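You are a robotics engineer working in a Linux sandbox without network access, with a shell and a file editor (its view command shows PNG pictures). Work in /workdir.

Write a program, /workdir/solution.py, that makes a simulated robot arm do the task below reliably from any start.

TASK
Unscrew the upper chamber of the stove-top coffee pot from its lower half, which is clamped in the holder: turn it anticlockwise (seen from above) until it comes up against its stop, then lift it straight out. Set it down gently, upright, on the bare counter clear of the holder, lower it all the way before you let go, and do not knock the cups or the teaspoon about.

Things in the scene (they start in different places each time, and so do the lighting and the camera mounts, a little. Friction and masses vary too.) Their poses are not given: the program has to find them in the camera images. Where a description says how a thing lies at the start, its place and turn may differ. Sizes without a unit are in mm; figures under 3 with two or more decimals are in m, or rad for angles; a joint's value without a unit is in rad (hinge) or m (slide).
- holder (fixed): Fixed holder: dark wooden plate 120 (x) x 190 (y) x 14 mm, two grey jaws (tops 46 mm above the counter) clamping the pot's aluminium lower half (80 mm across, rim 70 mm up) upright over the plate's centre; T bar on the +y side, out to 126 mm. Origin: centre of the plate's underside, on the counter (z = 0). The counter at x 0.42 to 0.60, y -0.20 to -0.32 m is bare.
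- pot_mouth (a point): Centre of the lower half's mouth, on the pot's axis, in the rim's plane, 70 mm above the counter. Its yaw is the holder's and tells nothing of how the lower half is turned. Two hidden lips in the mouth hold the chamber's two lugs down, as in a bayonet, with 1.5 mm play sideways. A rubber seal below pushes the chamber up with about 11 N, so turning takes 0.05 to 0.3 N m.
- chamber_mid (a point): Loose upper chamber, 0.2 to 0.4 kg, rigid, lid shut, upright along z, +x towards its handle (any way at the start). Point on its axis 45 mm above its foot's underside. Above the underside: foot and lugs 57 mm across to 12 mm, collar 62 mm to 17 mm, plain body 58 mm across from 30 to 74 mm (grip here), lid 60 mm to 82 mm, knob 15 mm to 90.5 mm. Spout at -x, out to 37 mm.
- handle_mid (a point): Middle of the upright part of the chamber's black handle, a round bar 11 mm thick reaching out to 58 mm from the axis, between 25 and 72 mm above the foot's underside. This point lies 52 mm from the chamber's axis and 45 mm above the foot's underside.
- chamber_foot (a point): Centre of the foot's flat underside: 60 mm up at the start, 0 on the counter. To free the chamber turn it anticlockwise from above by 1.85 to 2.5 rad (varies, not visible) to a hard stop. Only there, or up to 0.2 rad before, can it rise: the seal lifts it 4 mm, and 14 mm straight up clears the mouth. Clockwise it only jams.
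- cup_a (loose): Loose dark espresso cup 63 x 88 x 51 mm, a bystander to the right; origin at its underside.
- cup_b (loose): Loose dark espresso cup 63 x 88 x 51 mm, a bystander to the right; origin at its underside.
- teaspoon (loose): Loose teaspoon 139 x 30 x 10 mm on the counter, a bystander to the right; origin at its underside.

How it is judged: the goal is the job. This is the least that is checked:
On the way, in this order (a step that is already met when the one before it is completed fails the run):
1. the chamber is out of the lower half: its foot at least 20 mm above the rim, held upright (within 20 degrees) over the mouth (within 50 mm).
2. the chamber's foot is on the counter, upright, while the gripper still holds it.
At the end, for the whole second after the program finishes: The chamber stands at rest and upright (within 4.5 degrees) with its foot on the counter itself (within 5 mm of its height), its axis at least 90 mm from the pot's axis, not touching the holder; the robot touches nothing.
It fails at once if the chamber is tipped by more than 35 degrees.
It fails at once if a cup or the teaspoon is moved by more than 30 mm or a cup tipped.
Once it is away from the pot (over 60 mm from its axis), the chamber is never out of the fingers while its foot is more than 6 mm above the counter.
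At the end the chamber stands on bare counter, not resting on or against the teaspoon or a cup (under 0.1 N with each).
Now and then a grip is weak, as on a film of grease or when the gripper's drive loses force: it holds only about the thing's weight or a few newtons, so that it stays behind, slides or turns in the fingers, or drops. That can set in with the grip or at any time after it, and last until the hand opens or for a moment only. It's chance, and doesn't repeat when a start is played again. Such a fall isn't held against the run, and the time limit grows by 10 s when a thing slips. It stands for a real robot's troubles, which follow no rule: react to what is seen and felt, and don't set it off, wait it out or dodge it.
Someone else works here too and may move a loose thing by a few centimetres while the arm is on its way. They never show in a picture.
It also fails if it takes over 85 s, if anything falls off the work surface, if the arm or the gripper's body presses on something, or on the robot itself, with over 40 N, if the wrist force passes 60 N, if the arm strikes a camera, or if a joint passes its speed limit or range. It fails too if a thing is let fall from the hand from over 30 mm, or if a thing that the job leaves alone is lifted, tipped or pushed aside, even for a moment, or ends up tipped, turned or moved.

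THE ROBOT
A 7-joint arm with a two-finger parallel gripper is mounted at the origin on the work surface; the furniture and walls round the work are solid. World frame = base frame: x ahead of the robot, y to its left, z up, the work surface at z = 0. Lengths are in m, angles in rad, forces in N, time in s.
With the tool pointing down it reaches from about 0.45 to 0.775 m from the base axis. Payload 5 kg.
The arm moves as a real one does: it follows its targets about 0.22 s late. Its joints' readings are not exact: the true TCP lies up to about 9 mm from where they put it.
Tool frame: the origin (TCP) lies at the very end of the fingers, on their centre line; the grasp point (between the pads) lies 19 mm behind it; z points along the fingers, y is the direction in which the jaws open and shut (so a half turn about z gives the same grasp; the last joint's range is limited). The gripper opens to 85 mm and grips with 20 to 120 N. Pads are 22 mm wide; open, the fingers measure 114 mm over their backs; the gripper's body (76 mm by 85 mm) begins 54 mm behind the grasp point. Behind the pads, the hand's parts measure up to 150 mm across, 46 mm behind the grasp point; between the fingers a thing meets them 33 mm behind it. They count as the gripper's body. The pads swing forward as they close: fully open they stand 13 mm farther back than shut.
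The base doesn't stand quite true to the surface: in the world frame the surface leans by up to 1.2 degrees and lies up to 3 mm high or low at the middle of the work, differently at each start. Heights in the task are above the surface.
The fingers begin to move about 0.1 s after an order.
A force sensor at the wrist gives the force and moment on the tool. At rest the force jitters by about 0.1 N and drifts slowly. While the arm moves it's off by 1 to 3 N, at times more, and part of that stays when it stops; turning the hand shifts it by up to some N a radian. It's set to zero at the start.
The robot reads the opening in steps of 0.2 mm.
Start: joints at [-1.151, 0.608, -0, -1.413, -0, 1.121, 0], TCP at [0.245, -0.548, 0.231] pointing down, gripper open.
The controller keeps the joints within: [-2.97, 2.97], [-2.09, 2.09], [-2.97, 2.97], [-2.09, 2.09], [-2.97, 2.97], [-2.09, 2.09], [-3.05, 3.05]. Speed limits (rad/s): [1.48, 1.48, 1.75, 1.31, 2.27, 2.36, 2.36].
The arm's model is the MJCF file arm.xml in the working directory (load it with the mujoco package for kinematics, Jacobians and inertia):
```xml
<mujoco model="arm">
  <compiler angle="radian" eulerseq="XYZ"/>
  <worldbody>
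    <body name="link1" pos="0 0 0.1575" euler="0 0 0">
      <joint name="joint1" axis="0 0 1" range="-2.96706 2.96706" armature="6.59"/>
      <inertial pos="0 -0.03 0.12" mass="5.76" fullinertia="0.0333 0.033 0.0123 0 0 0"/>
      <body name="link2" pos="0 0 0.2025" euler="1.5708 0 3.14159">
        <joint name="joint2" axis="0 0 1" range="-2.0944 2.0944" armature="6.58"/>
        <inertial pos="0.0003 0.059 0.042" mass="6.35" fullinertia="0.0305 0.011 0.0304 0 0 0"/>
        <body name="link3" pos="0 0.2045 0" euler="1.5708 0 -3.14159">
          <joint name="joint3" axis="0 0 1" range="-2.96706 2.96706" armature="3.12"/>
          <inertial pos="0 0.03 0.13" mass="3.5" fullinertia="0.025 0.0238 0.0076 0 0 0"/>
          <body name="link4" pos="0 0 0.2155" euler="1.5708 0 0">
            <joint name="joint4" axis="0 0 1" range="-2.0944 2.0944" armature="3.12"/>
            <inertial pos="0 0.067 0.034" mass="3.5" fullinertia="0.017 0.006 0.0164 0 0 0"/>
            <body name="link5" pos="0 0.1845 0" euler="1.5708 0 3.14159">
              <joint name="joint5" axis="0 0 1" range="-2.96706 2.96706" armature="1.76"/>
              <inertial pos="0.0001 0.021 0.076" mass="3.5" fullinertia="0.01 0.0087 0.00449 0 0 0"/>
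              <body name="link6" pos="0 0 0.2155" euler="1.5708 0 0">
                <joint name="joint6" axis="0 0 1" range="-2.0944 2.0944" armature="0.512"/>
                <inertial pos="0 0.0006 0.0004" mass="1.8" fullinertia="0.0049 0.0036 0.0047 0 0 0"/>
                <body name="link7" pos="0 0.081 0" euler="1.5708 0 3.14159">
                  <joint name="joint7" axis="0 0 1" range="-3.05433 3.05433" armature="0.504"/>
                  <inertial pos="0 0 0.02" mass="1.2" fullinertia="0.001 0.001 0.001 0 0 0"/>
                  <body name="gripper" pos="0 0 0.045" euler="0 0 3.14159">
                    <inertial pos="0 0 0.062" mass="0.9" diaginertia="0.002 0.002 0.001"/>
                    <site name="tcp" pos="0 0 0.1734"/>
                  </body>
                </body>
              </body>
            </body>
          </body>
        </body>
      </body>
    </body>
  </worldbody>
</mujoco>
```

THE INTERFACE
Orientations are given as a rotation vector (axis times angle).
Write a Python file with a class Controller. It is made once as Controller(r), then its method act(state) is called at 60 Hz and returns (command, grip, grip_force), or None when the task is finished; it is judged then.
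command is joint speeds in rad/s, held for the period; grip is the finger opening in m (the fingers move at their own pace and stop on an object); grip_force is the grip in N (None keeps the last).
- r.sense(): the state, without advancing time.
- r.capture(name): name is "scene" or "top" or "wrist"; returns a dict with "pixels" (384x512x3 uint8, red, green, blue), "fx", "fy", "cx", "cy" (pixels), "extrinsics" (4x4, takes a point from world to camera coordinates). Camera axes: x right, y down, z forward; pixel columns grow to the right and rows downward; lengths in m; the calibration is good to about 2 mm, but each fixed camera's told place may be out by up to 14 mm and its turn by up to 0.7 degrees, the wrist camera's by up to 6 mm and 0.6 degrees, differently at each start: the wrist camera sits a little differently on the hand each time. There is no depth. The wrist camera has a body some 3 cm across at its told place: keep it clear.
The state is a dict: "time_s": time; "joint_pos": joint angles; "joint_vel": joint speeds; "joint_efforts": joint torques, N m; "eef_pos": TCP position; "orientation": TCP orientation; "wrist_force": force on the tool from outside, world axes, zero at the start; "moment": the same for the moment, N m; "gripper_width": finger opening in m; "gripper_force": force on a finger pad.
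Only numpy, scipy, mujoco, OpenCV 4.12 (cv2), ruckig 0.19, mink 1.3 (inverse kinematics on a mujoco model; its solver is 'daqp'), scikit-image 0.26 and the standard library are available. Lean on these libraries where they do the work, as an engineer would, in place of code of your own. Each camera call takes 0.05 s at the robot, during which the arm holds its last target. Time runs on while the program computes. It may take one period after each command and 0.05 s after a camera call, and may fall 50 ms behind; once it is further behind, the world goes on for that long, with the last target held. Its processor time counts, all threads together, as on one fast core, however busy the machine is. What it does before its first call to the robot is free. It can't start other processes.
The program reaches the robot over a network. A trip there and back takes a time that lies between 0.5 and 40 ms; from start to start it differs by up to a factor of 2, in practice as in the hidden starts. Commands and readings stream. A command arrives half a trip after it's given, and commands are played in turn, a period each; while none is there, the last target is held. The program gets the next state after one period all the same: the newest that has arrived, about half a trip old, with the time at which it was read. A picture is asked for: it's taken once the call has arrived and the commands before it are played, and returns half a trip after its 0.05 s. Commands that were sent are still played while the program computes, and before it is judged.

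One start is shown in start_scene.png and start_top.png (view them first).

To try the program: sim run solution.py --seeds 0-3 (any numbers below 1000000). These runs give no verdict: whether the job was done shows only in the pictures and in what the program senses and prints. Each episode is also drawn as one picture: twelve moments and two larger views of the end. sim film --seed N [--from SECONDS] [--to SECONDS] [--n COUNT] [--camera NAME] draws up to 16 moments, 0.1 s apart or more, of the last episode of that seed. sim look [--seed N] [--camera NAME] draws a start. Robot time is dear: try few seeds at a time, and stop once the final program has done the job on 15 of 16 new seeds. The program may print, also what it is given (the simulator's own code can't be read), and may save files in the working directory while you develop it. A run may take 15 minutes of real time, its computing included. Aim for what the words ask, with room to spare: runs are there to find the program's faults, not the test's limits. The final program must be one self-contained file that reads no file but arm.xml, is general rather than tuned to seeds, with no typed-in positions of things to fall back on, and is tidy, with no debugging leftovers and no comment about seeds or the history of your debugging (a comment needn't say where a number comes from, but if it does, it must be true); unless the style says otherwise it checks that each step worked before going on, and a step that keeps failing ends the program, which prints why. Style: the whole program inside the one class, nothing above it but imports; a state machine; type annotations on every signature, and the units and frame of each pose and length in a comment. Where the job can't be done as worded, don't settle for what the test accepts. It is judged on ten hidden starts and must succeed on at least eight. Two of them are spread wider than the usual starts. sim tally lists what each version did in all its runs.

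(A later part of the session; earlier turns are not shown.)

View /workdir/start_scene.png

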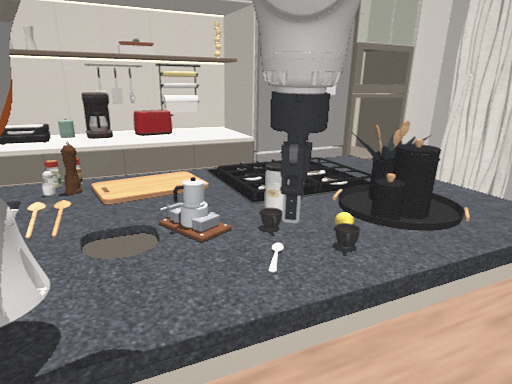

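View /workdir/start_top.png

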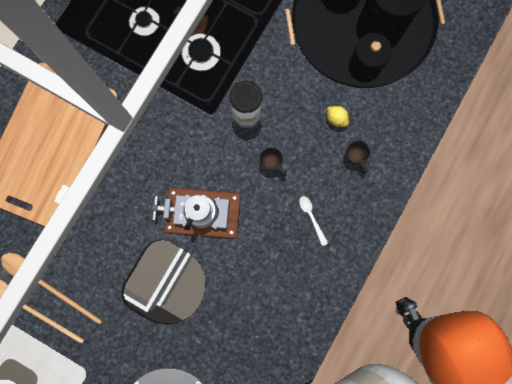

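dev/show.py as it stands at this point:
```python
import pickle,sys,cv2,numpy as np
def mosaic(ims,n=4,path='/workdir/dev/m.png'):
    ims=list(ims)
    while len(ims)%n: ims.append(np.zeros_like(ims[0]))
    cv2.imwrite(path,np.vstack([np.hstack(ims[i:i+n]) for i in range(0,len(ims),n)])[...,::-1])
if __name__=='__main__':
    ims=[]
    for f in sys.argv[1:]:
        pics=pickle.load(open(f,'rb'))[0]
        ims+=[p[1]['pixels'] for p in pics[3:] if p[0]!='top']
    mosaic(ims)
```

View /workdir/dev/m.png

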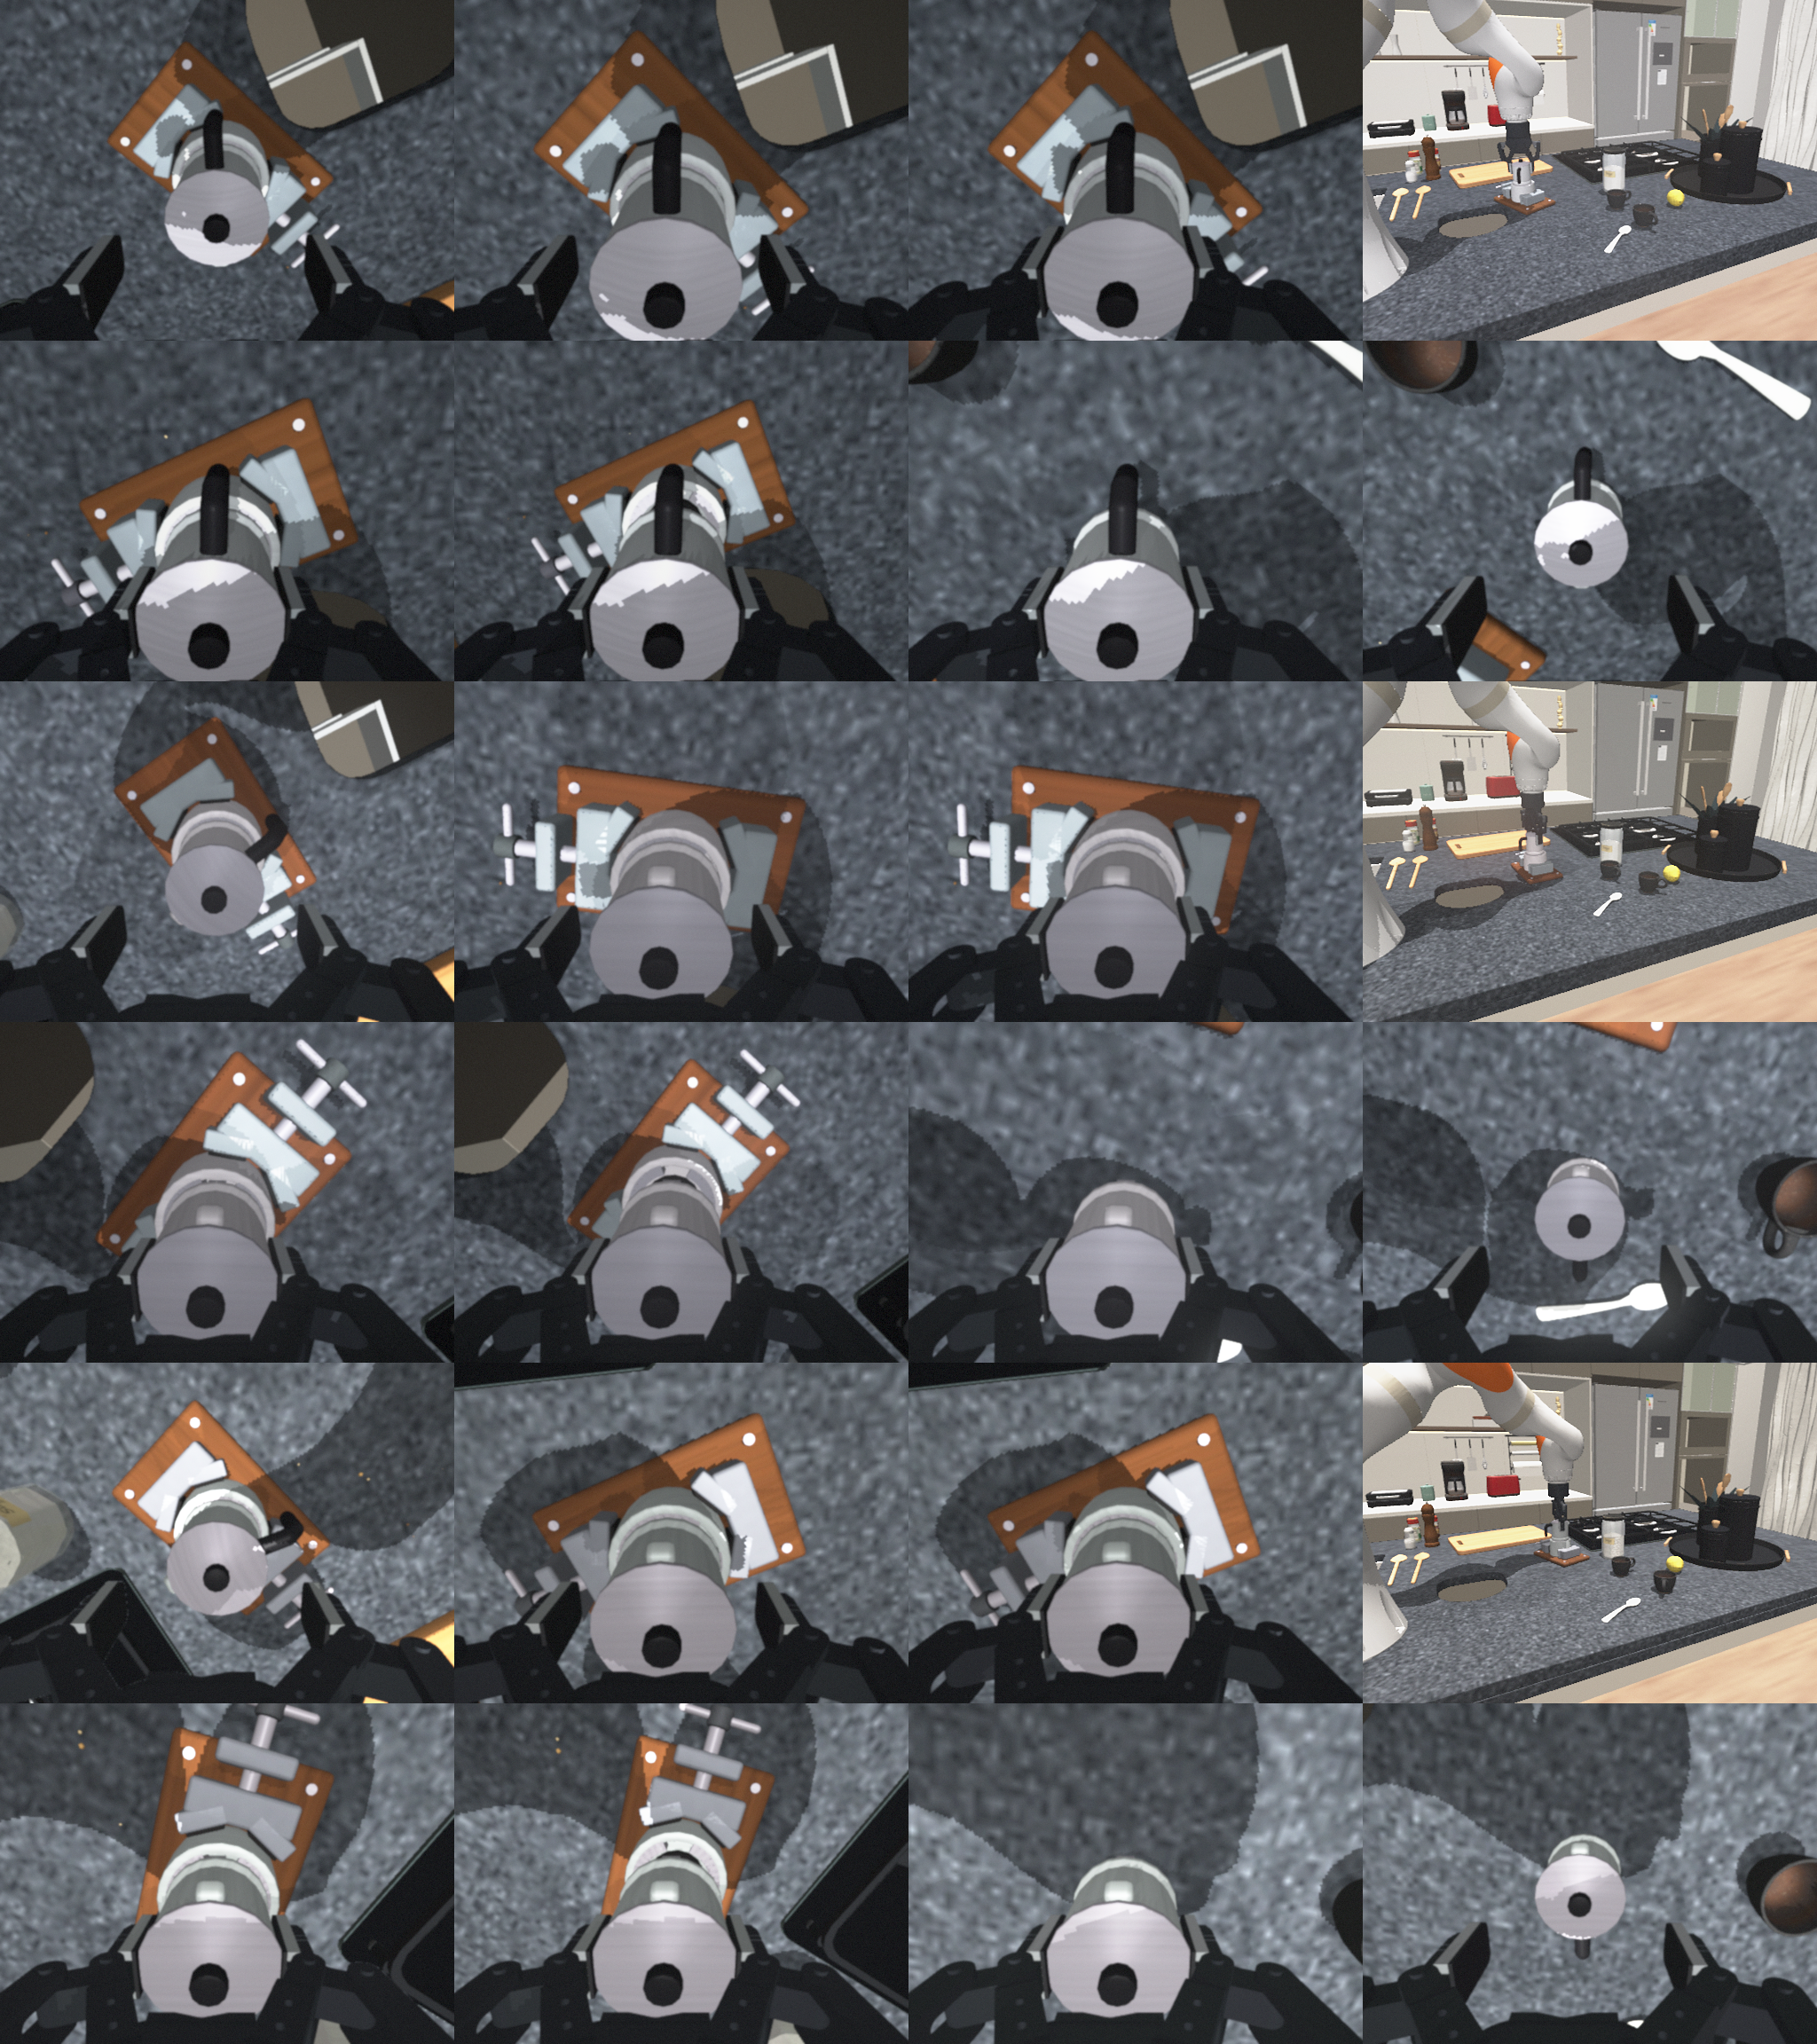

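```bash
cd /workdir; cat > solution.py <<'E'
from collections.abc import Generator, Iterator
from typing import Any

import cv2
import mink
import mujoco
import numpy as np
from ruckig import InputParameter, OutputParameter, Result, Ruckig
from scipy.optimize import least_squares
from scipy.spatial.transform import Rotation


class Controller:
    """Unscrews the coffee pot's upper chamber and stands it on the counter.

    A state machine: find_holder, measure_pot, touch_knob, grasp, turn, lift, carry, set_down, release.
    After a slip it goes through put_back and find_again to a new grasp. Each state is a generator
    that yields once per control period and returns the name of the next state.

    Units are m, rad, N and s. Points are in the base frame, as the joint readings give it, unless noted.
    A pose is (x, y, z, yaw) of the TCP with the tool pointing down; yaw is the heading of the tool's
    x axis, the side the wrist camera is on. Twist is yaw less the TCP's bearing from the base axis,
    which is minus joint 7.
    """

    State = Generator[None, None, str]
    Picture = dict[str, Any]

    DT = 1 / 60  # s
    JOINT_SPEEDS = 0.85 * np.array([1.48, 1.48, 1.75, 1.31, 2.27, 2.36, 2.36])  # rad/s
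    MAX_TWIST = 2.95  # rad
    MAX_TRIES = 5  # setbacks of one kind that end the program
    UP = np.array([0.0, 0.0, 1.0])  # base frame

    # Chamber, m above its foot's underside.
    KNOB_TOP = 0.0905
    KNOB_MID = 0.084
    GRIP_HEIGHT = 0.038  # of the TCP: the pads lie on the plain body and the lid clears the hand
    # Handle's centre line in the chamber's frame: (m from the axis, m above the foot's underside).
    HANDLE = np.array([(0.034, 0.068), (0.039, 0.068), (0.044, 0.068), (0.049, 0.067),
                       (0.052, 0.062), (0.052, 0.053), (0.052, 0.044)])

    # Heights, m above the counter.
    PLATE_TOP = 0.014
    FOOT_LOCKED = 0.060
    FOOT_ON_SEAL = 0.064
    FOOT_CARRIED = 0.100  # 30 mm over the rim

    PLATE_HALF = np.array([0.060, 0.095])  # m, holder frame
    BARE = np.array([(0.42, -0.32), (0.60, -0.20)])  # m, base frame: corners of the counter given as bare

    STOP_NEAREST, STOP_FARTHEST = 1.85, 2.5  # rad, anticlockwise from the chamber's start
    OPEN = 0.085  # m
    TURN_GRIP, CARRY_GRIP, FULL_GRIP = 60.0, 35.0, 120.0  # N
    SLIP = 0.003  # m, slide in the fingers that counts as a slip

    def __init__(self, r: Any) -> None:
        self.robot = r
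        model = mujoco.MjModel.from_xml_path("arm.xml")
        self.arm = mink.Configuration(model)  # holds the joint targets
        self.tcp_task = mink.FrameTask("tcp", "site", position_cost=1.0, orientation_cost=1.0)
        self.elbow_task = mink.PostureTask(model, cost=0.05 * np.eye(7)[2])
        self.elbow_task.set_target(np.zeros(7))
        self.limits = [mink.ConfigurationLimit(model)]

        self.sensed = r.sense()
        self.arm.update(np.array(self.sensed["joint_pos"]))
        self.pose = np.zeros(4)  # commanded pose; m and rad, base frame
        self.velocity = np.zeros(4)  # its rate, m/s and rad/s
        self.acceleration = np.zeros(4)  # m/s^2 and rad/s^2
        self._halt()
        self.opening = self.OPEN  # m
        self.squeeze = self.TURN_GRIP  # N

        self.mount = np.zeros(6)  # wrist camera's correction: shift (m), rotation vector (rad), camera frame
        self.plate = np.zeros(3)  # holder as the top camera sees it: x, y (m), yaw (rad), base frame
        self.pot = np.zeros(2)  # pot's axis; m, base frame
        self.counter = 0.0  # counter's height at the pot; m, base frame
        self.knob = np.zeros(3)  # knob's middle when last seen standing; m, base frame
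        self.knob_to_foot = self.KNOB_MID  # m, from the knob as seen down to the foot as felt
        self.handle = 0.0  # handle's heading when last seen; rad, base frame
        self.first_handle = 0.0  # the same at the start
        self.spot = np.zeros(2)  # where to set the chamber down; m, base frame
        self.grasp_view = np.eye(4)  # wrist camera's extrinsics at the grasp; m, base to camera frame
        self.grasp_knob = np.zeros(3)  # knob at the grasp; m, base frame
        self.slide = 0.0  # m the chamber has slid down in the fingers since the grasp
        self.next_look = 0.0  # s

        self.states = {
            "find_holder": self._find_holder, "measure_pot": self._measure_pot, "touch_knob": self._touch_knob,
            "grasp": self._grasp, "turn": self._turn, "lift": self._lift, "carry": self._carry,
            "set_down": self._set_down, "release": self._release, "put_back": self._put_back,
            "find_again": self._find_again,
        }
        self.setbacks: dict[str, int] = {}
        self.state = "find_holder"
        self.steps = self.states[self.state]()

    def act(self, state: dict[str, Any]) -> tuple[np.ndarray, float, float] | None:
        """Runs the current state for one period; returns joint speeds (rad/s), opening (m) and grip (N)."""
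        self.sensed = state
        while self.state in self.states:
            try:
                next(self.steps)
                return self._joint_speeds(), self.opening, self.squeeze
            except StopIteration as end:
                self.state = end.value
                if self.state in self.states:
                    self.steps = self.states[self.state]()
        return None

    def _setback(self, why: str, recovery: str) -> str:
        """Names the state that recovers from a failed step, or gives up if it keeps failing."""
        self.setbacks[why] = self.setbacks.get(why, 0) + 1
        if self.setbacks[why] >= self.MAX_TRIES:
            print(f"Giving up after {self.MAX_TRIES} tries: {why}.")
            return "failed"
        print(f"{self.sensed['time_s']:.1f} s: {why}; trying again.")
        return recovery

    # ---------------------------------------------------------------- states

    def _find_holder(self) -> State:
        """Finds the holder roughly, with the top camera."""
        yield from self._wait(0.1)
        plate = self._see_plate(self.robot.capture("top"))
        if plate is None:
            return self._setback("the holder is not in the top picture", "find_holder")
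        self.plate = plate
        return "measure_pot"

    def _measure_pot(self) -> State:
        """Circles the wrist camera over the knob to fit the pot's axis, the camera's mount and the handle."""
        knob = np.append(self.plate[:2], self.FOOT_LOCKED + self.KNOB_MID)
        sideways = np.cross(self.UP, knob) / np.linalg.norm(knob[:2])
        sightings = []
        # Each view: TCP's height over the knob (m), its offset sideways (m), twist (rad).
        for height, side, twist in ((0.09, 0.0, 1.2), (0.035, 0.03, 1.2), (0.035, -0.03, 1.2),
                                    (0.025, 0.0, -0.6), (0.025, 0.0, -2.4)):
            picture = yield from self._view_from(knob + height * self.UP + side * sideways, twist)
            pixel = self._see_knob(picture, knob, 0.02 if sightings else 0.06)
            if pixel is None:
                return self._setback("the knob is not in the wrist picture", "measure_pot")
            sightings.append((picture, pixel))
            knob, self.mount, misfit = self._fit_knob(sightings, knob, fit_mount=True)
        handle = self._see_handle([picture for picture, _ in sightings], knob)
        if misfit > 2.5 or handle is None:
            return self._setback("the views of the pot do not agree", "measure_pot")
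        self.knob, self.pot = knob, knob[:2]
        self.handle = self.first_handle = handle
        return "touch_knob"

    def _touch_knob(self) -> State:
        """Feels the knob's height with shut fingers; the camera alone leaves it some mm in doubt."""
        above = self.knob + (self.KNOB_TOP - self.KNOB_MID + 0.011) * self.UP
        self.opening = 0.0
        yield from self._move(self._pose_at(above + 0.005 * self.UP, self._grasp_twist()))
        while self.sensed["gripper_width"] > 0.004 and self.sensed["gripper_force"] < 10:
            yield
        yield from self._move_to_height(above[2], 0.03)
        touched = yield from self._feel_down(0.022)
        top = self.sensed["eef_pos"][2]
        yield from self._move_to_height(top + 0.006, 0.05)
        yield from self._wait(0.15)
        self.opening = self.OPEN
        if not touched:
            return self._setback("the knob is not where it was seen", "measure_pot")
        self.counter = top - self.KNOB_TOP - self.FOOT_LOCKED
        self.knob_to_foot = self.knob[2] - (top - self.KNOB_TOP)
        return "grasp"

    def _grasp(self) -> State:
        """Grips the body from above, with the jaws square to the handle."""
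        foot = self.knob - self.knob_to_foot * self.UP
        twist = self._grasp_twist()
        yield from self._move(self._pose_at(np.append(foot[:2], self.pose[2]), twist))
        yield from self._open()
        free = self.sensed["wrist_force"]
        for _ in self._move(self._pose_at(foot + self.GRIP_HEIGHT * self.UP, twist), 0.05):
            yield
            if self._force_change(free) > 10:
                self._halt()
                return self._setback("the fingers met something on the way down", "find_again")
        yield from self._wait(0.4)
        self.opening, self.squeeze = 0.0, self.TURN_GRIP
        yield from self._wait(0.7)

        picture = self.robot.capture("wrist")
        pixel = self._see_knob(picture, self.knob, 0.01, held=True)
        if pixel is None or not self._holding():
            return self._setback("the chamber is not in the fingers", "find_again")
        eye, ray = self._ray(picture, pixel)
        self.grasp_view, self.slide = picture["extrinsics"], 0.0
        self.grasp_knob = eye + ray * (self.knob[2] - eye[2]) / ray[2]
        in_mouth = self._over_pot(foot) and foot[2] - self.counter < self.FOOT_ON_SEAL + 0.004
        return "turn" if in_mouth else "lift"

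    def _turn(self) -> State:
        """Turns anticlockwise until the stop is felt, giving way to sideways forces."""
        turned = self._wrap(self.handle - self.first_handle - 2.0) + 2.0  # rad, before this grasp
        start = self.pose[3] - turned  # rad, the yaw that goes with the chamber's start
        last = min(start + max(self.STOP_FARTHEST, turned) + 0.15, self._bearing(self.pose) + self.MAX_TWIST)
        rate, overrun = 0.0, 0.0  # rad/s; s spent at the last yaw
        while overrun < 0.4:
            near_stop = self.pose[3] - start > self.STOP_NEAREST - 0.2
            rate += np.clip((0.25 if near_stop else 0.8) - rate, -3 * self.DT, 3 * self.DT)
            self.pose[3] = min(self.pose[3] + rate * self.DT, last)
            overrun += self.DT if self.pose[3] >= last else 0.0
            push = self.sensed["wrist_force"][:2]
            self.pose[:2] += 0.00015 * (push - np.clip(push, -4, 4)) * self.DT
            yield
            if np.linalg.norm(self.sensed["wrist_force"]) > 35:
                self._halt()
                return self._setback("the chamber binds as it turns", "find_again")
            if self.sensed["moment"][2] < (-0.65 if near_stop else -1.0):
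                self.pose[3] = self._sensed_pose()[3] - 0.07  # inside the 0.2 rad in which it can rise
                yield from self._wait(0.5)
                return "lift"
        return self._setback("no stop was felt, so the chamber turned in the fingers", "find_again")

    def _lift(self) -> State:
        """Chooses a place on the counter, then lifts the chamber straight up, checking that it comes."""
        if self._over_pot(self.pose):
            spot = self._see_free_spot(self.robot.capture("top"))
            if spot is None:
                yield from self._wait(1.0)
                return self._setback("the counter has no free place", "lift")
            self.spot = spot
        self.squeeze = self.CARRY_GRIP
        start = self.pose[2]
        at_spot = np.linalg.norm(self.pose[:2] - self.spot) < 0.03
        top = start + 0.015 if at_spot else self._tcp_height(self.FOOT_CARRIED)
        # The slow first stage finds out gently whether the lips still hold the lugs.
        for height, speed in ((start + 0.004, 0.006), (top, 0.025)):
            for _ in self._move_to_height(height, speed):
                yield
                if self.sensed["wrist_force"][2] < -14:
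                    self._halt()
                    yield from self._move_to_height(start, 0.02)
                    return self._setback("the chamber will not rise", "find_again")
                if height == top and self._watch_grip():
                    return self._setback("the chamber slipped as it was lifted", "put_back")
        yield from self._wait(0.3)
        self.next_look = 0.0
        if self._watch_grip():
            return self._setback("the chamber slipped as it was lifted", "put_back")
        return "carry"

    def _carry(self) -> State:
        """Carries the chamber level to its place, then straight down to a little above the counter."""
        twist = np.clip(self.pose[3] - self._bearing(self.pose), 0.1 - self.MAX_TWIST, self.MAX_TWIST - 0.1)
        hanging = self.sensed["wrist_force"]
        for _ in self._move(self._pose_at(np.append(self.spot, self.pose[2]), twist), 0.18):
            yield
            self._watch_grip()
            if not self._holding():
                return self._dropped()
            if self._force_change(hanging) > 15:
                self._halt()
                yield from self._move_to_height(self.pose[2] + 0.02, 0.05)
                return self._setback("the chamber met something on the way", "carry")
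        yield from self._wait(0.2)
        for clearance, speed in ((0.035, 0.08), (0.011, 0.04)):
            while self.pose[2] > self._tcp_height(clearance) + 0.001:
                planned = self.slide
                for _ in self._move_to_height(self._tcp_height(clearance), speed):
                    yield
                    self._watch_grip()
                    if not self._holding():
                        return self._dropped()
                    if self.sensed["wrist_force"][2] > hanging[2] + 8:
                        self._halt()
                        return "set_down"
                    if self.slide > planned + self.SLIP:
                        break
        return "set_down"

    def _set_down(self) -> State:
        """Lowers the chamber slowly until the counter bears it."""
        touched = yield from self._feel_down(max(self.pose[2] - self._tcp_height(0.0), 0.0) + self.slide + 0.015)
        if not self._holding():
            return self._dropped()
        if not touched:
            return self._setback("the counter was not felt", "set_down")
        self.next_look = 0.0
        self._watch_grip()
        if self.pose[2] > self._tcp_height(0.015):
            yield from self._move_to_height(self.pose[2] + 0.005, 0.02)
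            return self._setback("the chamber came to rest above the counter", "set_down")
        return "release"

    def _release(self) -> State:
        """Lets go, withdraws upwards and checks that the chamber stands where it was put."""
        self.knob = self.pose[:3] + (self.knob_to_foot - self.GRIP_HEIGHT - self.slide) * self.UP
        yield from self._open()
        picture = yield from self._view_from(self.knob + 0.05 * self.UP, self.pose[3] - self._bearing(self.pose))
        if self._see_knob(picture, self.knob, 0.008) is None:
            return self._setback("the chamber does not stand where it was put", "find_again")
        print("Done: the chamber stands on the counter.")
        return "done"

    def _put_back(self) -> State:
        """Returns a slipping chamber to where it was lifted from, so that it can be gripped afresh."""
        self._halt()
        seat = self.knob[2] - self.knob_to_foot - self.counter  # m above the counter
        gap = self.pose[2] - self._tcp_height(seat)
        if self._holding() and gap > 0.005:
            yield from self._feel_down(gap + 0.003, 0.008)
        return "find_again"

    def _find_again(self) -> State:
        """Lets go and finds the chamber and its handle anew, from two sides."""
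        yield from self._open()
        height = self.counter + self.FOOT_LOCKED + self.KNOB_TOP + 0.04  # m, TCP clear of the chamber anywhere
        yield from self._move_to_height(height, 0.12)
        twist = self.pose[3] - self._bearing(self.pose)
        knob, sightings = self.knob, []
        for view in (twist, twist - np.copysign(2.6, twist + 0.5)):
            picture = yield from self._view_from(np.append(knob[:2], height), view)
            pixel = self._see_knob(picture, knob, 0.07 if sightings else 0.10)
            if pixel is None:
                return self._setback("no upright chamber is in sight", "find_again")
            sightings.append((picture, pixel))
            knob, _, misfit = self._fit_knob(sightings, knob, fit_mount=False)
        handle = self._see_handle([picture for picture, _ in sightings], knob)
        if misfit > 3.0 or handle is None:
            return self._setback("the views of the chamber do not agree", "find_again")
        self.knob, self.handle = knob, handle
        return "grasp"

    # ---------------------------------------------------------------- the chamber in the hand

    def _holding(self) -> bool:
        """Whether the fingers stand at the chamber's width."""
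        return 0.050 < self.sensed["gripper_width"] < 0.066

    def _watch_grip(self) -> bool:
        """Measures the slide five times a second and tightens a slipping grip; True if it has slipped."""
        if self.sensed["time_s"] >= self.next_look:
            self.next_look = self.sensed["time_s"] + 0.2
            # The camera rides on the hand, so the picture is read as if the hand had not moved since the grasp.
            picture = {**self.robot.capture("wrist"), "extrinsics": self.grasp_view}
            pixel = self._see_knob(picture, self.grasp_knob - self.slide * self.UP, 0.02, held=True)
            if pixel is not None:
                eye, ray = self._ray(picture, pixel)
                reach = np.linalg.norm((self.grasp_knob - eye)[:2]) / np.linalg.norm(ray[:2])
                self.slide = self.grasp_knob[2] - (eye + reach * ray)[2]
        if self.slide > self.SLIP:
            self.squeeze = self.FULL_GRIP
        return self.slide > self.SLIP or not self._holding()

    def _dropped(self) -> str:
        """Notes that the chamber should now be on the counter under the hand."""
        self.knob = np.append(self.sensed["eef_pos"][:2], self.counter + self.knob_to_foot)
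        self._halt()
        return self._setback("the chamber fell from the fingers", "find_again")

    def _tcp_height(self, foot: float) -> float:
        """TCP's z (m, base frame) that puts the held chamber's foot this far (m) above the counter."""
        return self.counter + foot + self.GRIP_HEIGHT + self.slide

    def _over_pot(self, point: np.ndarray) -> bool:
        """Whether a point (m, base frame) lies over the pot's mouth."""
        return bool(np.linalg.norm(point[:2] - self.pot) < 0.015)

    def _grasp_twist(self) -> float:
        """Twist (rad) that lines the tool's x axis up with the handle and leaves joint 7 room for the turn."""
        return (self.handle - self._bearing(self.knob) + self.MAX_TWIST) % np.pi - self.MAX_TWIST

    # ---------------------------------------------------------------- motion

    @staticmethod
    def _wrap(angle: float) -> float:
        """The angle (rad) brought into -pi to pi."""
        return (angle + np.pi) % (2 * np.pi) - np.pi

    @staticmethod
    def _bearing(point: np.ndarray) -> float:
        """Direction (rad) of a point (m, base frame) from the base axis."""
        return float(np.arctan2(point[1], point[0]))

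    def _pose_at(self, point: np.ndarray, twist: float) -> np.ndarray:
        """Pose (m and rad, base frame) with the TCP at a point and the given twist."""
        return np.append(point, self._bearing(point) + twist)

    def _sensed_pose(self) -> np.ndarray:
        """Pose (m and rad, base frame) by the joint readings."""
        joints = self.sensed["joint_pos"]
        tool_x = Rotation.from_rotvec(self.sensed["orientation"]).apply([1, 0, 0])
        rough = joints[0] - joints[6]
        return np.append(self.sensed["eef_pos"], rough + self._wrap(self._bearing(tool_x) - rough))

    def _force_change(self, before: np.ndarray) -> float:
        """How far (N) the wrist force is from an earlier reading."""
        return float(np.linalg.norm(self.sensed["wrist_force"] - before))

    def _joint_speeds(self) -> np.ndarray:
        """Joint speeds (rad/s) that bring the joint targets to the commanded pose."""
        rotation = mink.SO3.from_z_radians(self.pose[3]) @ mink.SO3.from_x_radians(np.pi)
        self.tcp_task.set_target(mink.SE3.from_rotation_and_translation(rotation, self.pose[:3]))
        speeds = mink.solve_ik(self.arm, [self.tcp_task, self.elbow_task], self.DT, "daqp",
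                               damping=1e-5, limits=self.limits)
        speeds /= max(1.0, np.max(np.abs(speeds) / self.JOINT_SPEEDS))
        self.arm.integrate_inplace(speeds, self.DT)
        return speeds

    def _halt(self) -> None:
        """Stops at once: the target runs ahead of the arm, so it is pulled back to where the arm is."""
        self.pose = self._sensed_pose()
        self.velocity, self.acceleration = np.zeros(4), np.zeros(4)

    def _wait(self, seconds: float) -> Iterator[None]:
        """Holds the commanded pose."""
        self.velocity, self.acceleration = np.zeros(4), np.zeros(4)
        for _ in range(round(seconds / self.DT)):
            yield

    def _open(self) -> Iterator[None]:
        """Opens the fingers and waits for them, for a second at the most."""
        self.opening = self.OPEN
        for _ in self._wait(1.0):
            if self.sensed["gripper_width"] > self.OPEN - 0.003:
                return
            yield

    def _move(self, goal: np.ndarray, speed: float = 0.3) -> Iterator[None]:
        """Takes the commanded pose smoothly to a goal (m and rad, base frame); speed in m/s per axis."""
        planner, plan, step = Ruckig(4, self.DT), InputParameter(4), OutputParameter(4)
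        plan.current_position, plan.target_position = self.pose.tolist(), goal.tolist()
        plan.current_velocity, plan.current_acceleration = self.velocity.tolist(), self.acceleration.tolist()
        plan.max_velocity = [speed] * 3 + [1.7]
        plan.max_acceleration = [0.6] * 3 + [4.0]
        plan.max_jerk = [4.0] * 3 + [25.0]
        result = Result.Working
        while result == Result.Working:
            result = planner.update(plan, step)
            step.pass_to_input(plan)
            self.pose = np.array(step.new_position)
            self.velocity, self.acceleration = np.array(step.new_velocity), np.array(step.new_acceleration)
            yield

    def _move_to_height(self, z: float, speed: float) -> Iterator[None]:
        """Moves straight up or down to z (m, base frame) at a speed in m/s."""
        return self._move(np.array([self.pose[0], self.pose[1], z, self.pose[3]]), speed)

    def _view_from(self, point: np.ndarray, twist: float) -> Generator[None, None, Picture]:
        """Takes a wrist picture with the TCP at rest at a point (m, base frame) and a twist (rad)."""
        yield from self._move(self._pose_at(point, twist))
        yield from self._wait(0.45)
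        return self.robot.capture("wrist")

    def _feel_down(self, depth: float, speed: float = 0.005) -> Generator[None, None, bool]:
        """Creeps down by at most depth (m), at a speed in m/s; True once resting on something."""
        yield from self._wait(0.4)
        readings = []
        for _ in self._wait(0.1):
            yield
            readings.append(self.sensed["wrist_force"][2])
        free, floor = np.mean(readings), self.pose[2] - depth
        while self.pose[2] > floor:
            self.pose[2] -= speed * self.DT
            yield
            if self.sensed["wrist_force"][2] > free + 2.5:
                self.pose[2] = self.sensed["eef_pos"][2] - 0.0002  # keeps a light pressure on
                yield from self._wait(0.35)
                if self.sensed["wrist_force"][2] > free + 2.0:
                    return True
        return False

    # ---------------------------------------------------------------- camera geometry

    @staticmethod
    def _corrected(picture: Picture, mount: np.ndarray) -> np.ndarray:
        """Wrist camera's extrinsics (m, base to camera frame) with a correction of its mount."""
        correction = np.eye(4)
        correction[:3, :3], correction[:3, 3] = Rotation.from_rotvec(mount[3:]).as_matrix(), mount[:3]
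        return correction @ picture["extrinsics"]

    @staticmethod
    def _project(picture: Picture, view: np.ndarray, points: np.ndarray) -> np.ndarray:
        """Pixels (column, row) of points (m, base frame) under the extrinsics `view`."""
        local = points @ view[:3, :3].T + view[:3, 3]
        return local[..., :2] / local[..., 2:] * [picture["fx"], picture["fy"]] + [picture["cx"], picture["cy"]]

    def _ray(self, picture: Picture, pixel: np.ndarray) -> tuple[np.ndarray, np.ndarray]:
        """Wrist camera's place (m) and the direction of a pixel from it, both in the base frame."""
        camera = np.linalg.inv(self._corrected(picture, self.mount))
        local = np.append((pixel - [picture["cx"], picture["cy"]]) / [picture["fx"], picture["fy"]], 1.0)
        return camera[:3, 3], camera[:3, :3] @ local

    def _colours(self, picture: Picture, view: np.ndarray, points: np.ndarray) -> np.ndarray:
        """RGB seen at a 2-D array of points (m, base frame); black outside the picture."""
        pixels = self._project(picture, view, points).astype(np.float32)
        return cv2.remap(picture["pixels"], pixels, None, cv2.INTER_LINEAR)

    def _shades(self, picture: Picture, view: np.ndarray, points: np.ndarray) -> np.ndarray:
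        """Log brightness at a 2-D array of points (m, base frame); its differences hold in light and shadow."""
        grey = cv2.cvtColor(self._colours(picture, view, points), cv2.COLOR_RGB2GRAY)
        return np.log(grey.astype(np.float32) + 10)

    @staticmethod
    def _grid(low: np.ndarray, high: np.ndarray, step: float) -> np.ndarray:
        """Points (rows along y, columns along x) covering a rectangle, in the corners' units and frame."""
        return np.stack(np.meshgrid(*[np.arange(a, b + step / 2, step) for a, b in zip(low, high)]), axis=-1)

    @staticmethod
    def _spokes(count: int) -> np.ndarray:
        """Unit vectors evenly spread round a circle, anticlockwise from +x."""
        angles = np.arange(count) * 2 * np.pi / count
        return np.stack([np.cos(angles), np.sin(angles)], axis=-1)

    def _from_plate(self, offsets: np.ndarray, yaw: float) -> np.ndarray:
        """Signed distance (m) to the edge of a plate with this yaw (rad), from offsets (m, base axes) to its centre."""
        local = offsets @ np.array([(np.cos(yaw), -np.sin(yaw)), (np.sin(yaw), np.cos(yaw))])
        beyond = np.abs(local) - self.PLATE_HALF
        return np.linalg.norm(np.maximum(beyond, 0), axis=-1) + np.minimum(beyond.max(axis=-1), 0)

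    # ---------------------------------------------------------------- seeing

    def _see_plate(self, picture: Picture) -> np.ndarray | None:
        """Holder's x, y (m) and yaw (rad) in the base frame: the best match to a rim of dark wood within reach."""
        step, half = 0.005, np.full(2, 0.13)  # m
        grid = self._grid(np.array([0.25, -0.45]), np.array([0.95, 0.55]), step)  # m, base frame
        colours = self._colours(picture, picture["extrinsics"], np.insert(grid, 2, self.PLATE_TOP, axis=-1))
        hue, saturation, value = cv2.split(cv2.cvtColor(colours, cv2.COLOR_RGB2HSV))
        wood = (((hue < 14) | (hue > 175)) & (saturation > 85) & (value > 35) & (value < 190)).astype(np.float32)
        offsets = self._grid(-half, half, step)
        best, plate = 0.25, None
        for yaw in np.radians(np.arange(-90, 90, 7.5)):
            edge = self._from_plate(offsets, yaw)
            rim = (edge < 0) & (edge > -0.02)
            not_wood = (edge < -0.03) | ((edge > 0.005) & (edge < 0.025))
            template = (rim / rim.sum() - 1.5 * not_wood / not_wood.sum()).astype(np.float32)
            _, score, _, (column, row) = cv2.minMaxLoc(cv2.matchTemplate(wood, template, cv2.TM_CCORR))
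            if score > best:
                best, plate = score, np.append(grid[row, column] + half, yaw)
        return plate

    def _see_free_spot(self, picture: Picture) -> np.ndarray | None:
        """Place (x, y in m, base frame) on the bare counter with the most room from holder, cups and spoon."""
        step = 0.004  # m
        grid = self._grid(self.BARE[0] - 0.1, self.BARE[1] + 0.1, step)
        top_error = self.plate[:2] - self.pot  # m, the top camera's offset, known from the holder
        colours = self._colours(picture, picture["extrinsics"], np.insert(grid + top_error, 2, 0.01, axis=-1))
        red, green, blue = cv2.split(cv2.blur(colours, (2, 2)).astype(np.float32))
        warmth = (red - blue) / (red + blue + 20)
        bright = green > 1.6 * np.percentile(green, 70)  # the spoon
        brown = (warmth > np.median(warmth) + 0.13) & ~bright  # inside a cup, whose dark wall and handle lie beyond
        room = self._from_plate(grid - self.pot, self.plate[2])
        for mask, margin in ((bright, 0.0), (brown, 0.025)):
            mask = cv2.morphologyEx(mask.astype(np.uint8), cv2.MORPH_OPEN, np.ones((2, 2), np.uint8))
            room = np.minimum(room, step * cv2.distanceTransform(1 - mask, cv2.DIST_L2, 5) - margin)
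        inside = np.all((grid >= self.BARE[0] + 0.03) & (grid <= self.BARE[1] - 0.03), axis=-1)
        places, room = grid[inside], room[inside]
        best = np.argmax(np.minimum(room, 0.10) - 0.1 * np.linalg.norm(places - self.BARE.mean(axis=0), axis=-1))
        return places[best] if room[best] > 0.045 else None

    def _see_knob(self, picture: Picture, guess: np.ndarray, reach: float, held: bool = False) -> np.ndarray | None:
        """Pixel of the knob, a dark 15 mm disc on the pale lid, within reach (m) of a guess (m, base frame).

        With the chamber held, the hand hides the lid's far side, so only the near half of the outline is used.
        """
        view = self._corrected(picture, self.mount)
        sight = view[:3, :3] @ guess + view[:3, 3]
        right = np.cross([0, 1, 0], sight)
        axes = np.array([right, np.cross(sight, right)])  # the plane square to the line of sight: right, down
        axes = axes / np.linalg.norm(axes, axis=1, keepdims=True) @ view[:3, :3] * 0.001  # m per mm, base frame
        spokes = self._spokes(36)
        spokes = spokes[spokes[:, 1] < 0.01] if held else spokes

        border, size = 20, round(reach * 1000)  # mm in that plane, as are the radii below
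        grid = self._grid(np.full(2, -size - border), np.full(2, size + border), 1.0)
        shades = cv2.blur(self._shades(picture, view, guess + grid @ axes), (3, 3))
        score = np.inf
        for spoke in spokes[::3]:
            corners = [border + np.rint(radius * spoke).astype(int) for radius in (5, 11, 15, border)]
            knob, *lid = [shades[row:row + 2 * size + 1, column:column + 2 * size + 1] for column, row in corners]
            lid = np.min(lid, axis=0)
            score = np.minimum(score, lid - knob - np.maximum(np.log(95) - lid, 0))
        _, contrast, _, (column, row) = cv2.minMaxLoc(score)
        if contrast < 0.25:
            return None

        centre = grid[border + row, border + column]
        for _ in range(2):
            points = centre + spokes[:, None] * np.arange(3.5, 12, 0.25)[:, None]
            brightness = np.sqrt(np.exp(self._shades(picture, view, guess + points @ axes)))
            rise = cv2.GaussianBlur(np.gradient(brightness, axis=1), (7, 1), 0)
            weight = np.maximum(rise - 0.7 * rise.max(axis=1, keepdims=True), 0)[..., None] + 1e-9
            edge = (points * weight).sum(axis=1) / weight.sum(axis=1)
            centre = np.linalg.lstsq(np.insert(2 * edge, 2, 1, axis=1), (edge ** 2).sum(axis=1))[0][:2]
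        return self._project(picture, view, guess + centre @ axes)

    def _fit_knob(self, sightings: list[tuple[Picture, np.ndarray]], guess: np.ndarray,
                  fit_mount: bool) -> tuple[np.ndarray, np.ndarray, float]:
        """Knob's place (m, base frame), the camera's mount correction, and the worst misfit (pixels)."""
        start = np.append(guess, self.mount) if fit_mount else guess
        fit = least_squares(self._knob_errors, start, x_scale=0.001, args=(sightings, guess[2]))
        mount = fit.x[3:] if fit_mount else self.mount
        return fit.x[:3], mount, float(np.abs(fit.fun[:2 * len(sightings)]).max())

    def _knob_errors(self, unknowns: np.ndarray, sightings: list[tuple[Picture, np.ndarray]],
                     height: float) -> np.ndarray:
        """Pixel errors of a knob (m, base frame) and mount, then weak pulls to the expected height and told mount."""
        knob, mount = unknowns[:3], unknowns[3:] if len(unknowns) > 3 else self.mount
        errors = [self._project(picture, self._corrected(picture, mount), knob) - pixel
                  for picture, pixel in sightings]
        pulls = np.append(mount / np.repeat([0.003, 0.006], 3), (knob[2] - height) / 0.02)
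        return np.concatenate(errors + [0.4 * pulls])

    def _see_handle(self, pictures: list[Picture], knob: np.ndarray) -> float | None:
        """Heading (rad, base frame) at which a dark bar stands out of the chamber in all the pictures."""
        spokes = np.insert(self._spokes(180), 2, 0, axis=1)
        across = np.cross(self.UP, spokes)[:, None]
        bar = knob + spokes[:, None] * self.HANDLE[:, :1] + (self.HANDLE[:, 1:] - self.KNOB_MID) * self.UP
        score = np.zeros(len(spokes))
        for picture in pictures:
            view = self._corrected(picture, self.mount)
            left, *inside, right = [self._shades(picture, view, bar + side * across)
                                    for side in (-0.009, -0.003, 0.0, 0.003, 0.009)]
            score += (np.minimum(left, right) - 2 * np.mean(inside, axis=0)).mean(axis=1) / len(pictures)
        best = int(np.argmax(score))
        runner_up = np.roll(score, -best)[15:-15].max()
        return self._bearing(spokes[best]) if score[best] > runner_up + 0.15 else None
E
cat > dev/b.py <<'E'
import pickle,glob,cv2,numpy as np,sys,time,os
os.chdir('/workdir'); sys.path.insert(0,'.')
src=open('solution.py').read().replace("        if contrast < 0.25:","        self.dbg=(round(contrast,2), round(float(np.where(np.linalg.norm(grid[border:-border,border:-border]-grid[border+row,border+column],axis=-1)>8,score,-9).max()),2))\n        if contrast < 0.25:").replace("        runner_up = np.roll(score, -best)[15:-15].max()","        runner_up = np.roll(score, -best)[15:-15].max(); self.dbg=score[best]-runner_up").replace("        return plate\n","        self.dbg=best; return plate\n").replace("        return places[best]","        self.dbg=(room[best],np.dstack([bright*255,brown*255,green]).astype(np.uint8),colours)\n        return places[best]")
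exec(src)
from show import mosaic
np.set_printoptions(precision=4,suppress=True,linewidth=160)
class R:
    def __init__(s,st): s.st=st
    def sense(s): return s.st
if __name__=='__main__':
  ims=[]
  for f in sorted(glob.glob('dev/survey_*.pkl')+glob.glob('dev/exp_*.pkl')):
    pics,log=pickle.load(open(f,'rb')); print(f)
    C=Controller(R(pics[0][2])); S=[]
    t=time.process_time(); C.plate=C._see_plate(pics[0][1]); print('plate',C.plate,C.dbg,time.process_time()-t)
    k=np.r_[C.plate[:2],.144]
    for n,c,st in (pics[3:9] if 'surv' in f else pics[1:7]):
        t=time.process_time()
        px=C._see_knob(c,k,0.10); d=C.dbg; S.append((c,px)); k,C.mount,mis=C._fit_knob(S,k,True); print(px,d,k,round(mis,2),round(time.process_time()-t,3))
    print(C.mount); C.pot=k[:2]
    print('handle',C._see_handle([c for c,_ in S],k),C.dbg)
    for a,b in ((1,3),(1,5),(2,4),(3,4),(3,5)): print('   ',C._see_handle([S[a][0],S[b][0]],k),round(C.dbg,2),end='')
    print()
    top=[p[1] for p in pics if p[0]=='top'][-1]
    print('spot',C._see_free_spot(top),C.dbg[0]); ims+=[cv2.resize(i,None,fx=4,fy=4,interpolation=0) for i in C.dbg[1:]]
    if 'exp' in f:
        W=[p[1] for p in pics[8:] if p[0]=='wrist'][:-1]
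        px=C._see_knob(W[0],k,.01,True); print(px,C.dbg); eye,ray=C._ray(W[0],px); C.grasp_view=W[0]['extrinsics']; C.grasp_knob=eye+ray*(k[2]-eye[2])/ray[2]; print(C.grasp_knob-k)
        for w in W:
            C.robot.capture=lambda n:w; C.next_look=0; t=time.process_time(); C._watch_grip(); print('slide',round(C.slide*1e3,2),C.dbg,time.process_time()-t)
  mosaic(ims)
E
python dev/b.py
```

View /workdir/dev/m.png

```text
dev/exp_505.pkl
plate [ 0.51   -0.015  -0.1309] 0.7314813733100891 0.021222273000000014
[238.5191 193.4445] (1.07, 0.0) [ 0.5128 -0.0136  0.144 ] 0.0 0.015
[301.7566 238.5715] (1.12, -0.01) [ 0.5161 -0.0143  0.1554] 0.07 0.014
[182.4472 247.6661] (1.09, 0.01) [ 0.5163 -0.0139  0.1565] 0.18 0.014
[244.6272 255.053 ] (1.43, 0.48) [ 0.5169 -0.0129  0.1565] 0.16 0.014
[243.2564 257.1055] (1.32, -0.05) [ 0.5169 -0.0129  0.1566] 0.16 0.015
[243.4455 257.0774] (1.5, -0.0) [ 0.5169 -0.0129  0.1566] 0.16 0.015
[ 0.0008  0.0005  0.0002  0.0015  0.0036 -0.0014]
handle -2.4783675378319483 1.245648205280304
    -2.4783675378319483 0.97    -2.4783675378319483 1.76    -2.443460952792061 1.06    -2.4783675378319483 0.82    -2.5132741228718345 1.45
spot [ 0.508 -0.26 ] 0.11493799835443497
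[235.5085 340.8592] (1.72, -0.02)
[-0.001 -0.     0.   ]
slide 0.01 (1.62, -0.01) 0.0019364019999998927
slide -0.3 (1.79, -0.02) 0.0018380679999998595
slide -0.22 (1.7, -0.02) 0.0018370329999999324
slide -0.24 (1.59, -0.01) 0.0017544590000000415
dev/exp_545.pkl
plate [ 0.55   -0.03   -0.3927] 0.7245370149612427 0.018278456
[244.3863 176.0399] (0.87, 0.12) [ 0.5647 -0.0349  0.144 ] 0.0 0.014
[298.0658 234.6728] (1.02, 0.11) [ 0.565  -0.0347  0.1458] 0.06 0.013
[187.5062 241.685 ] (0.98, -0.01) [ 0.5648 -0.0344  0.1464] 0.23 0.014
[240.2105 246.9825] (1.0, 0.08) [ 0.5643 -0.0352  0.1464] 0.23 0.014
[240.6979 245.6766] (1.01, -0.02) [ 0.5644 -0.0352  0.1465] 0.23 0.015
[240.8855 245.7661] (0.98, -0.0) [ 0.5644 -0.0352  0.1465] 0.23 0.014
[-0.0008 -0.0004 -0.0001  0.0023  0.0025 -0.0019]
handle 2.8623399732707 0.9202413558959961
    2.827433388230814 0.57    2.8623399732707 0.63    2.8623399732707 0.64    2.827433388230814 0.73    2.8623399732707 1.02
spot [ 0.508 -0.248] 0.10123877972364426
[231.7673 319.8788] (1.12, -0.02)
[ 0.0008 -0.0005  0.    ]
slide 0.01 (1.12, -0.03) 0.001867880000000044
slide 0.58 (1.12, -0.02) 0.001763956000000011
slide 0.52 (1.12, -0.02) 0.0017612760000000893
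slide 0.55 (1.12, -0.02) 0.0017279709999999948
dev/exp_665.pkl
plate [ 0.67   -0.045  -0.2618] 0.6797234416007996 0.017480516
[243.9884 186.901 ] (1.16, 0.08) [ 0.6768 -0.0475  0.144 ] 0.0 0.012
[298.4339 235.91  ] (1.27, 0.62) [ 0.6774 -0.0469  0.1493] 0.23 0.013
[186.7219 242.512 ] (1.29, 0.01) [ 0.6777 -0.0469  0.1496] 0.21 0.013
[235.785  241.0883] (1.26, -0.01) [ 0.6739 -0.0459  0.1495] 0.21 0.014
[243.1093 242.0401] (1.25, 0.0) [ 0.6739 -0.0459  0.1496] 0.21 0.015
[243.5268 242.0862] (1.21, -0.01) [ 0.6739 -0.0459  0.1496] 0.21 0.014
[ 0.0004 -0.0033 -0.0011  0.0045  0.0052  0.0051]
handle 2.5132741228718345 0.7385153770446777
    2.478367537831948 0.71    2.5132741228718345 0.77    2.548180707911721 0.24    2.5132741228718345 0.81    2.548180707911721 0.85
spot [ 0.508 -0.26 ] 0.11087598651647568
[235.9731 315.8866] (1.53, -0.04)
[ 0.0004 -0.0008  0.    ]
slide -0.02 (1.47, -0.04) 0.0018919469999998384
slide 0.47 (1.51, -0.04) 0.0017676719999999424
slide 0.69 (1.46, -0.04) 0.0018599420000000588
slide 0.64 (1.46, -0.03) 0.001745993999999973
dev/survey_1799214358_562.pkl
plate [0.565  0.035  0.1309] 0.673611044883728 0.018115459999999972
[229.9316 187.8554] (1.08, -0.03) [0.5668 0.0458 0.144 ] 0.0 0.013
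[219.2458 222.1736] (1.11, -0.0) [0.5691 0.0458 0.1509] 0.1 0.014
[227.5173 251.5817] (1.11, -0.01) [0.5683 0.0451 0.1508] 0.11 0.014
[259.8488 250.1186] (1.1, 0.09) [0.5682 0.0451 0.1509] 0.12 0.014
[249.9539 210.3334] (1.08, -0.01) [0.5682 0.0451 0.151 ] 0.12 0.015
[267.7414 236.4411] (1.09, -0.01) [0.5682 0.0451 0.151 ] 0.12 0.015
[-0.0007 -0.0007 -0.0002  0.0002  0.0018  0.0008]
handle -2.932153143350474 0.701857179403305
    -2.932153143350474 0.95    -2.9670597283903604 0.52    -2.932153143350474 0.39    -2.9670597283903604 0.76    -2.9670597283903604 0.88
spot [ 0.508 -0.26 ] 0.1463007926940918
dev/survey_1799214359_628.pkl
plate [ 0.63    0.05   -0.3927] 0.722222089767456 0.02135759799999981
[254.9542 210.8337] (1.18, 0.07) [0.6152 0.0406 0.144 ] 0.0 0.013
[251.4267 252.4433] (1.38, 0.06) [0.6192 0.0425 0.1547] 0.34 0.012
[256.2647 237.8227] (0.76, 0.15) [0.6223 0.0424 0.1567] 0.33 0.012
[241.0757 230.6283] (1.27, -0.06) [0.6223 0.0425 0.1567] 0.35 0.014
[234.9572 250.4856] (1.16, 0.17) [0.6223 0.0425 0.1566] 0.34 0.019
[233.7677 235.0599] (0.84, -0.05) [0.6223 0.0425 0.1565] 0.35 0.015
[-0.0003  0.0015  0.0005 -0.0031  0.0067  0.0022]
handle 2.3387411976724013 0.8165343701839447
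    2.3736477827122884 0.55    2.303834612632515 0.94    2.3387411976724013 0.55    2.3387411976724013 0.51    2.3736477827122884 1.42
spot [ 0.508 -0.26 ] 0.11423878371715546
dev/survey_1799214360_446.pkl
plate [0.45   0.14   0.3927] 0.6944443583488464 0.020583311999999854
[267.7321 180.05  ] (0.44, 0.42) [0.461  0.1261 0.144 ] 0.0 0.015
[269.1174 212.1063] (0.53, 0.43) [0.4621 0.1275 0.1499] 0.17 0.013
[212.0158 202.0683] (0.68, 0.04) [0.4659 0.1237 0.1527] 0.25 0.014
[194.3511 251.3437] (1.24, 0.07) [0.4658 0.1236 0.1534] 0.27 0.014
[267.97   263.7444] (0.87, 0.0) [0.4659 0.1236 0.153 ] 0.3 0.014
[213.7549 271.4196] (0.96, 0.03) [0.4659 0.1236 0.1531] 0.3 0.015
[-0.0045  0.0008  0.0003 -0.0021  0.0011  0.0018]
handle -1.850049007113989 0.6218661665916443
    -1.850049007113989 0.58    -1.850049007113989 0.46    -1.850049007113989 0.46    -1.884955592153876 0.73    -1.9198621771937632 1.15
spot [ 0.508 -0.26 ] 0.10866358876228333
```

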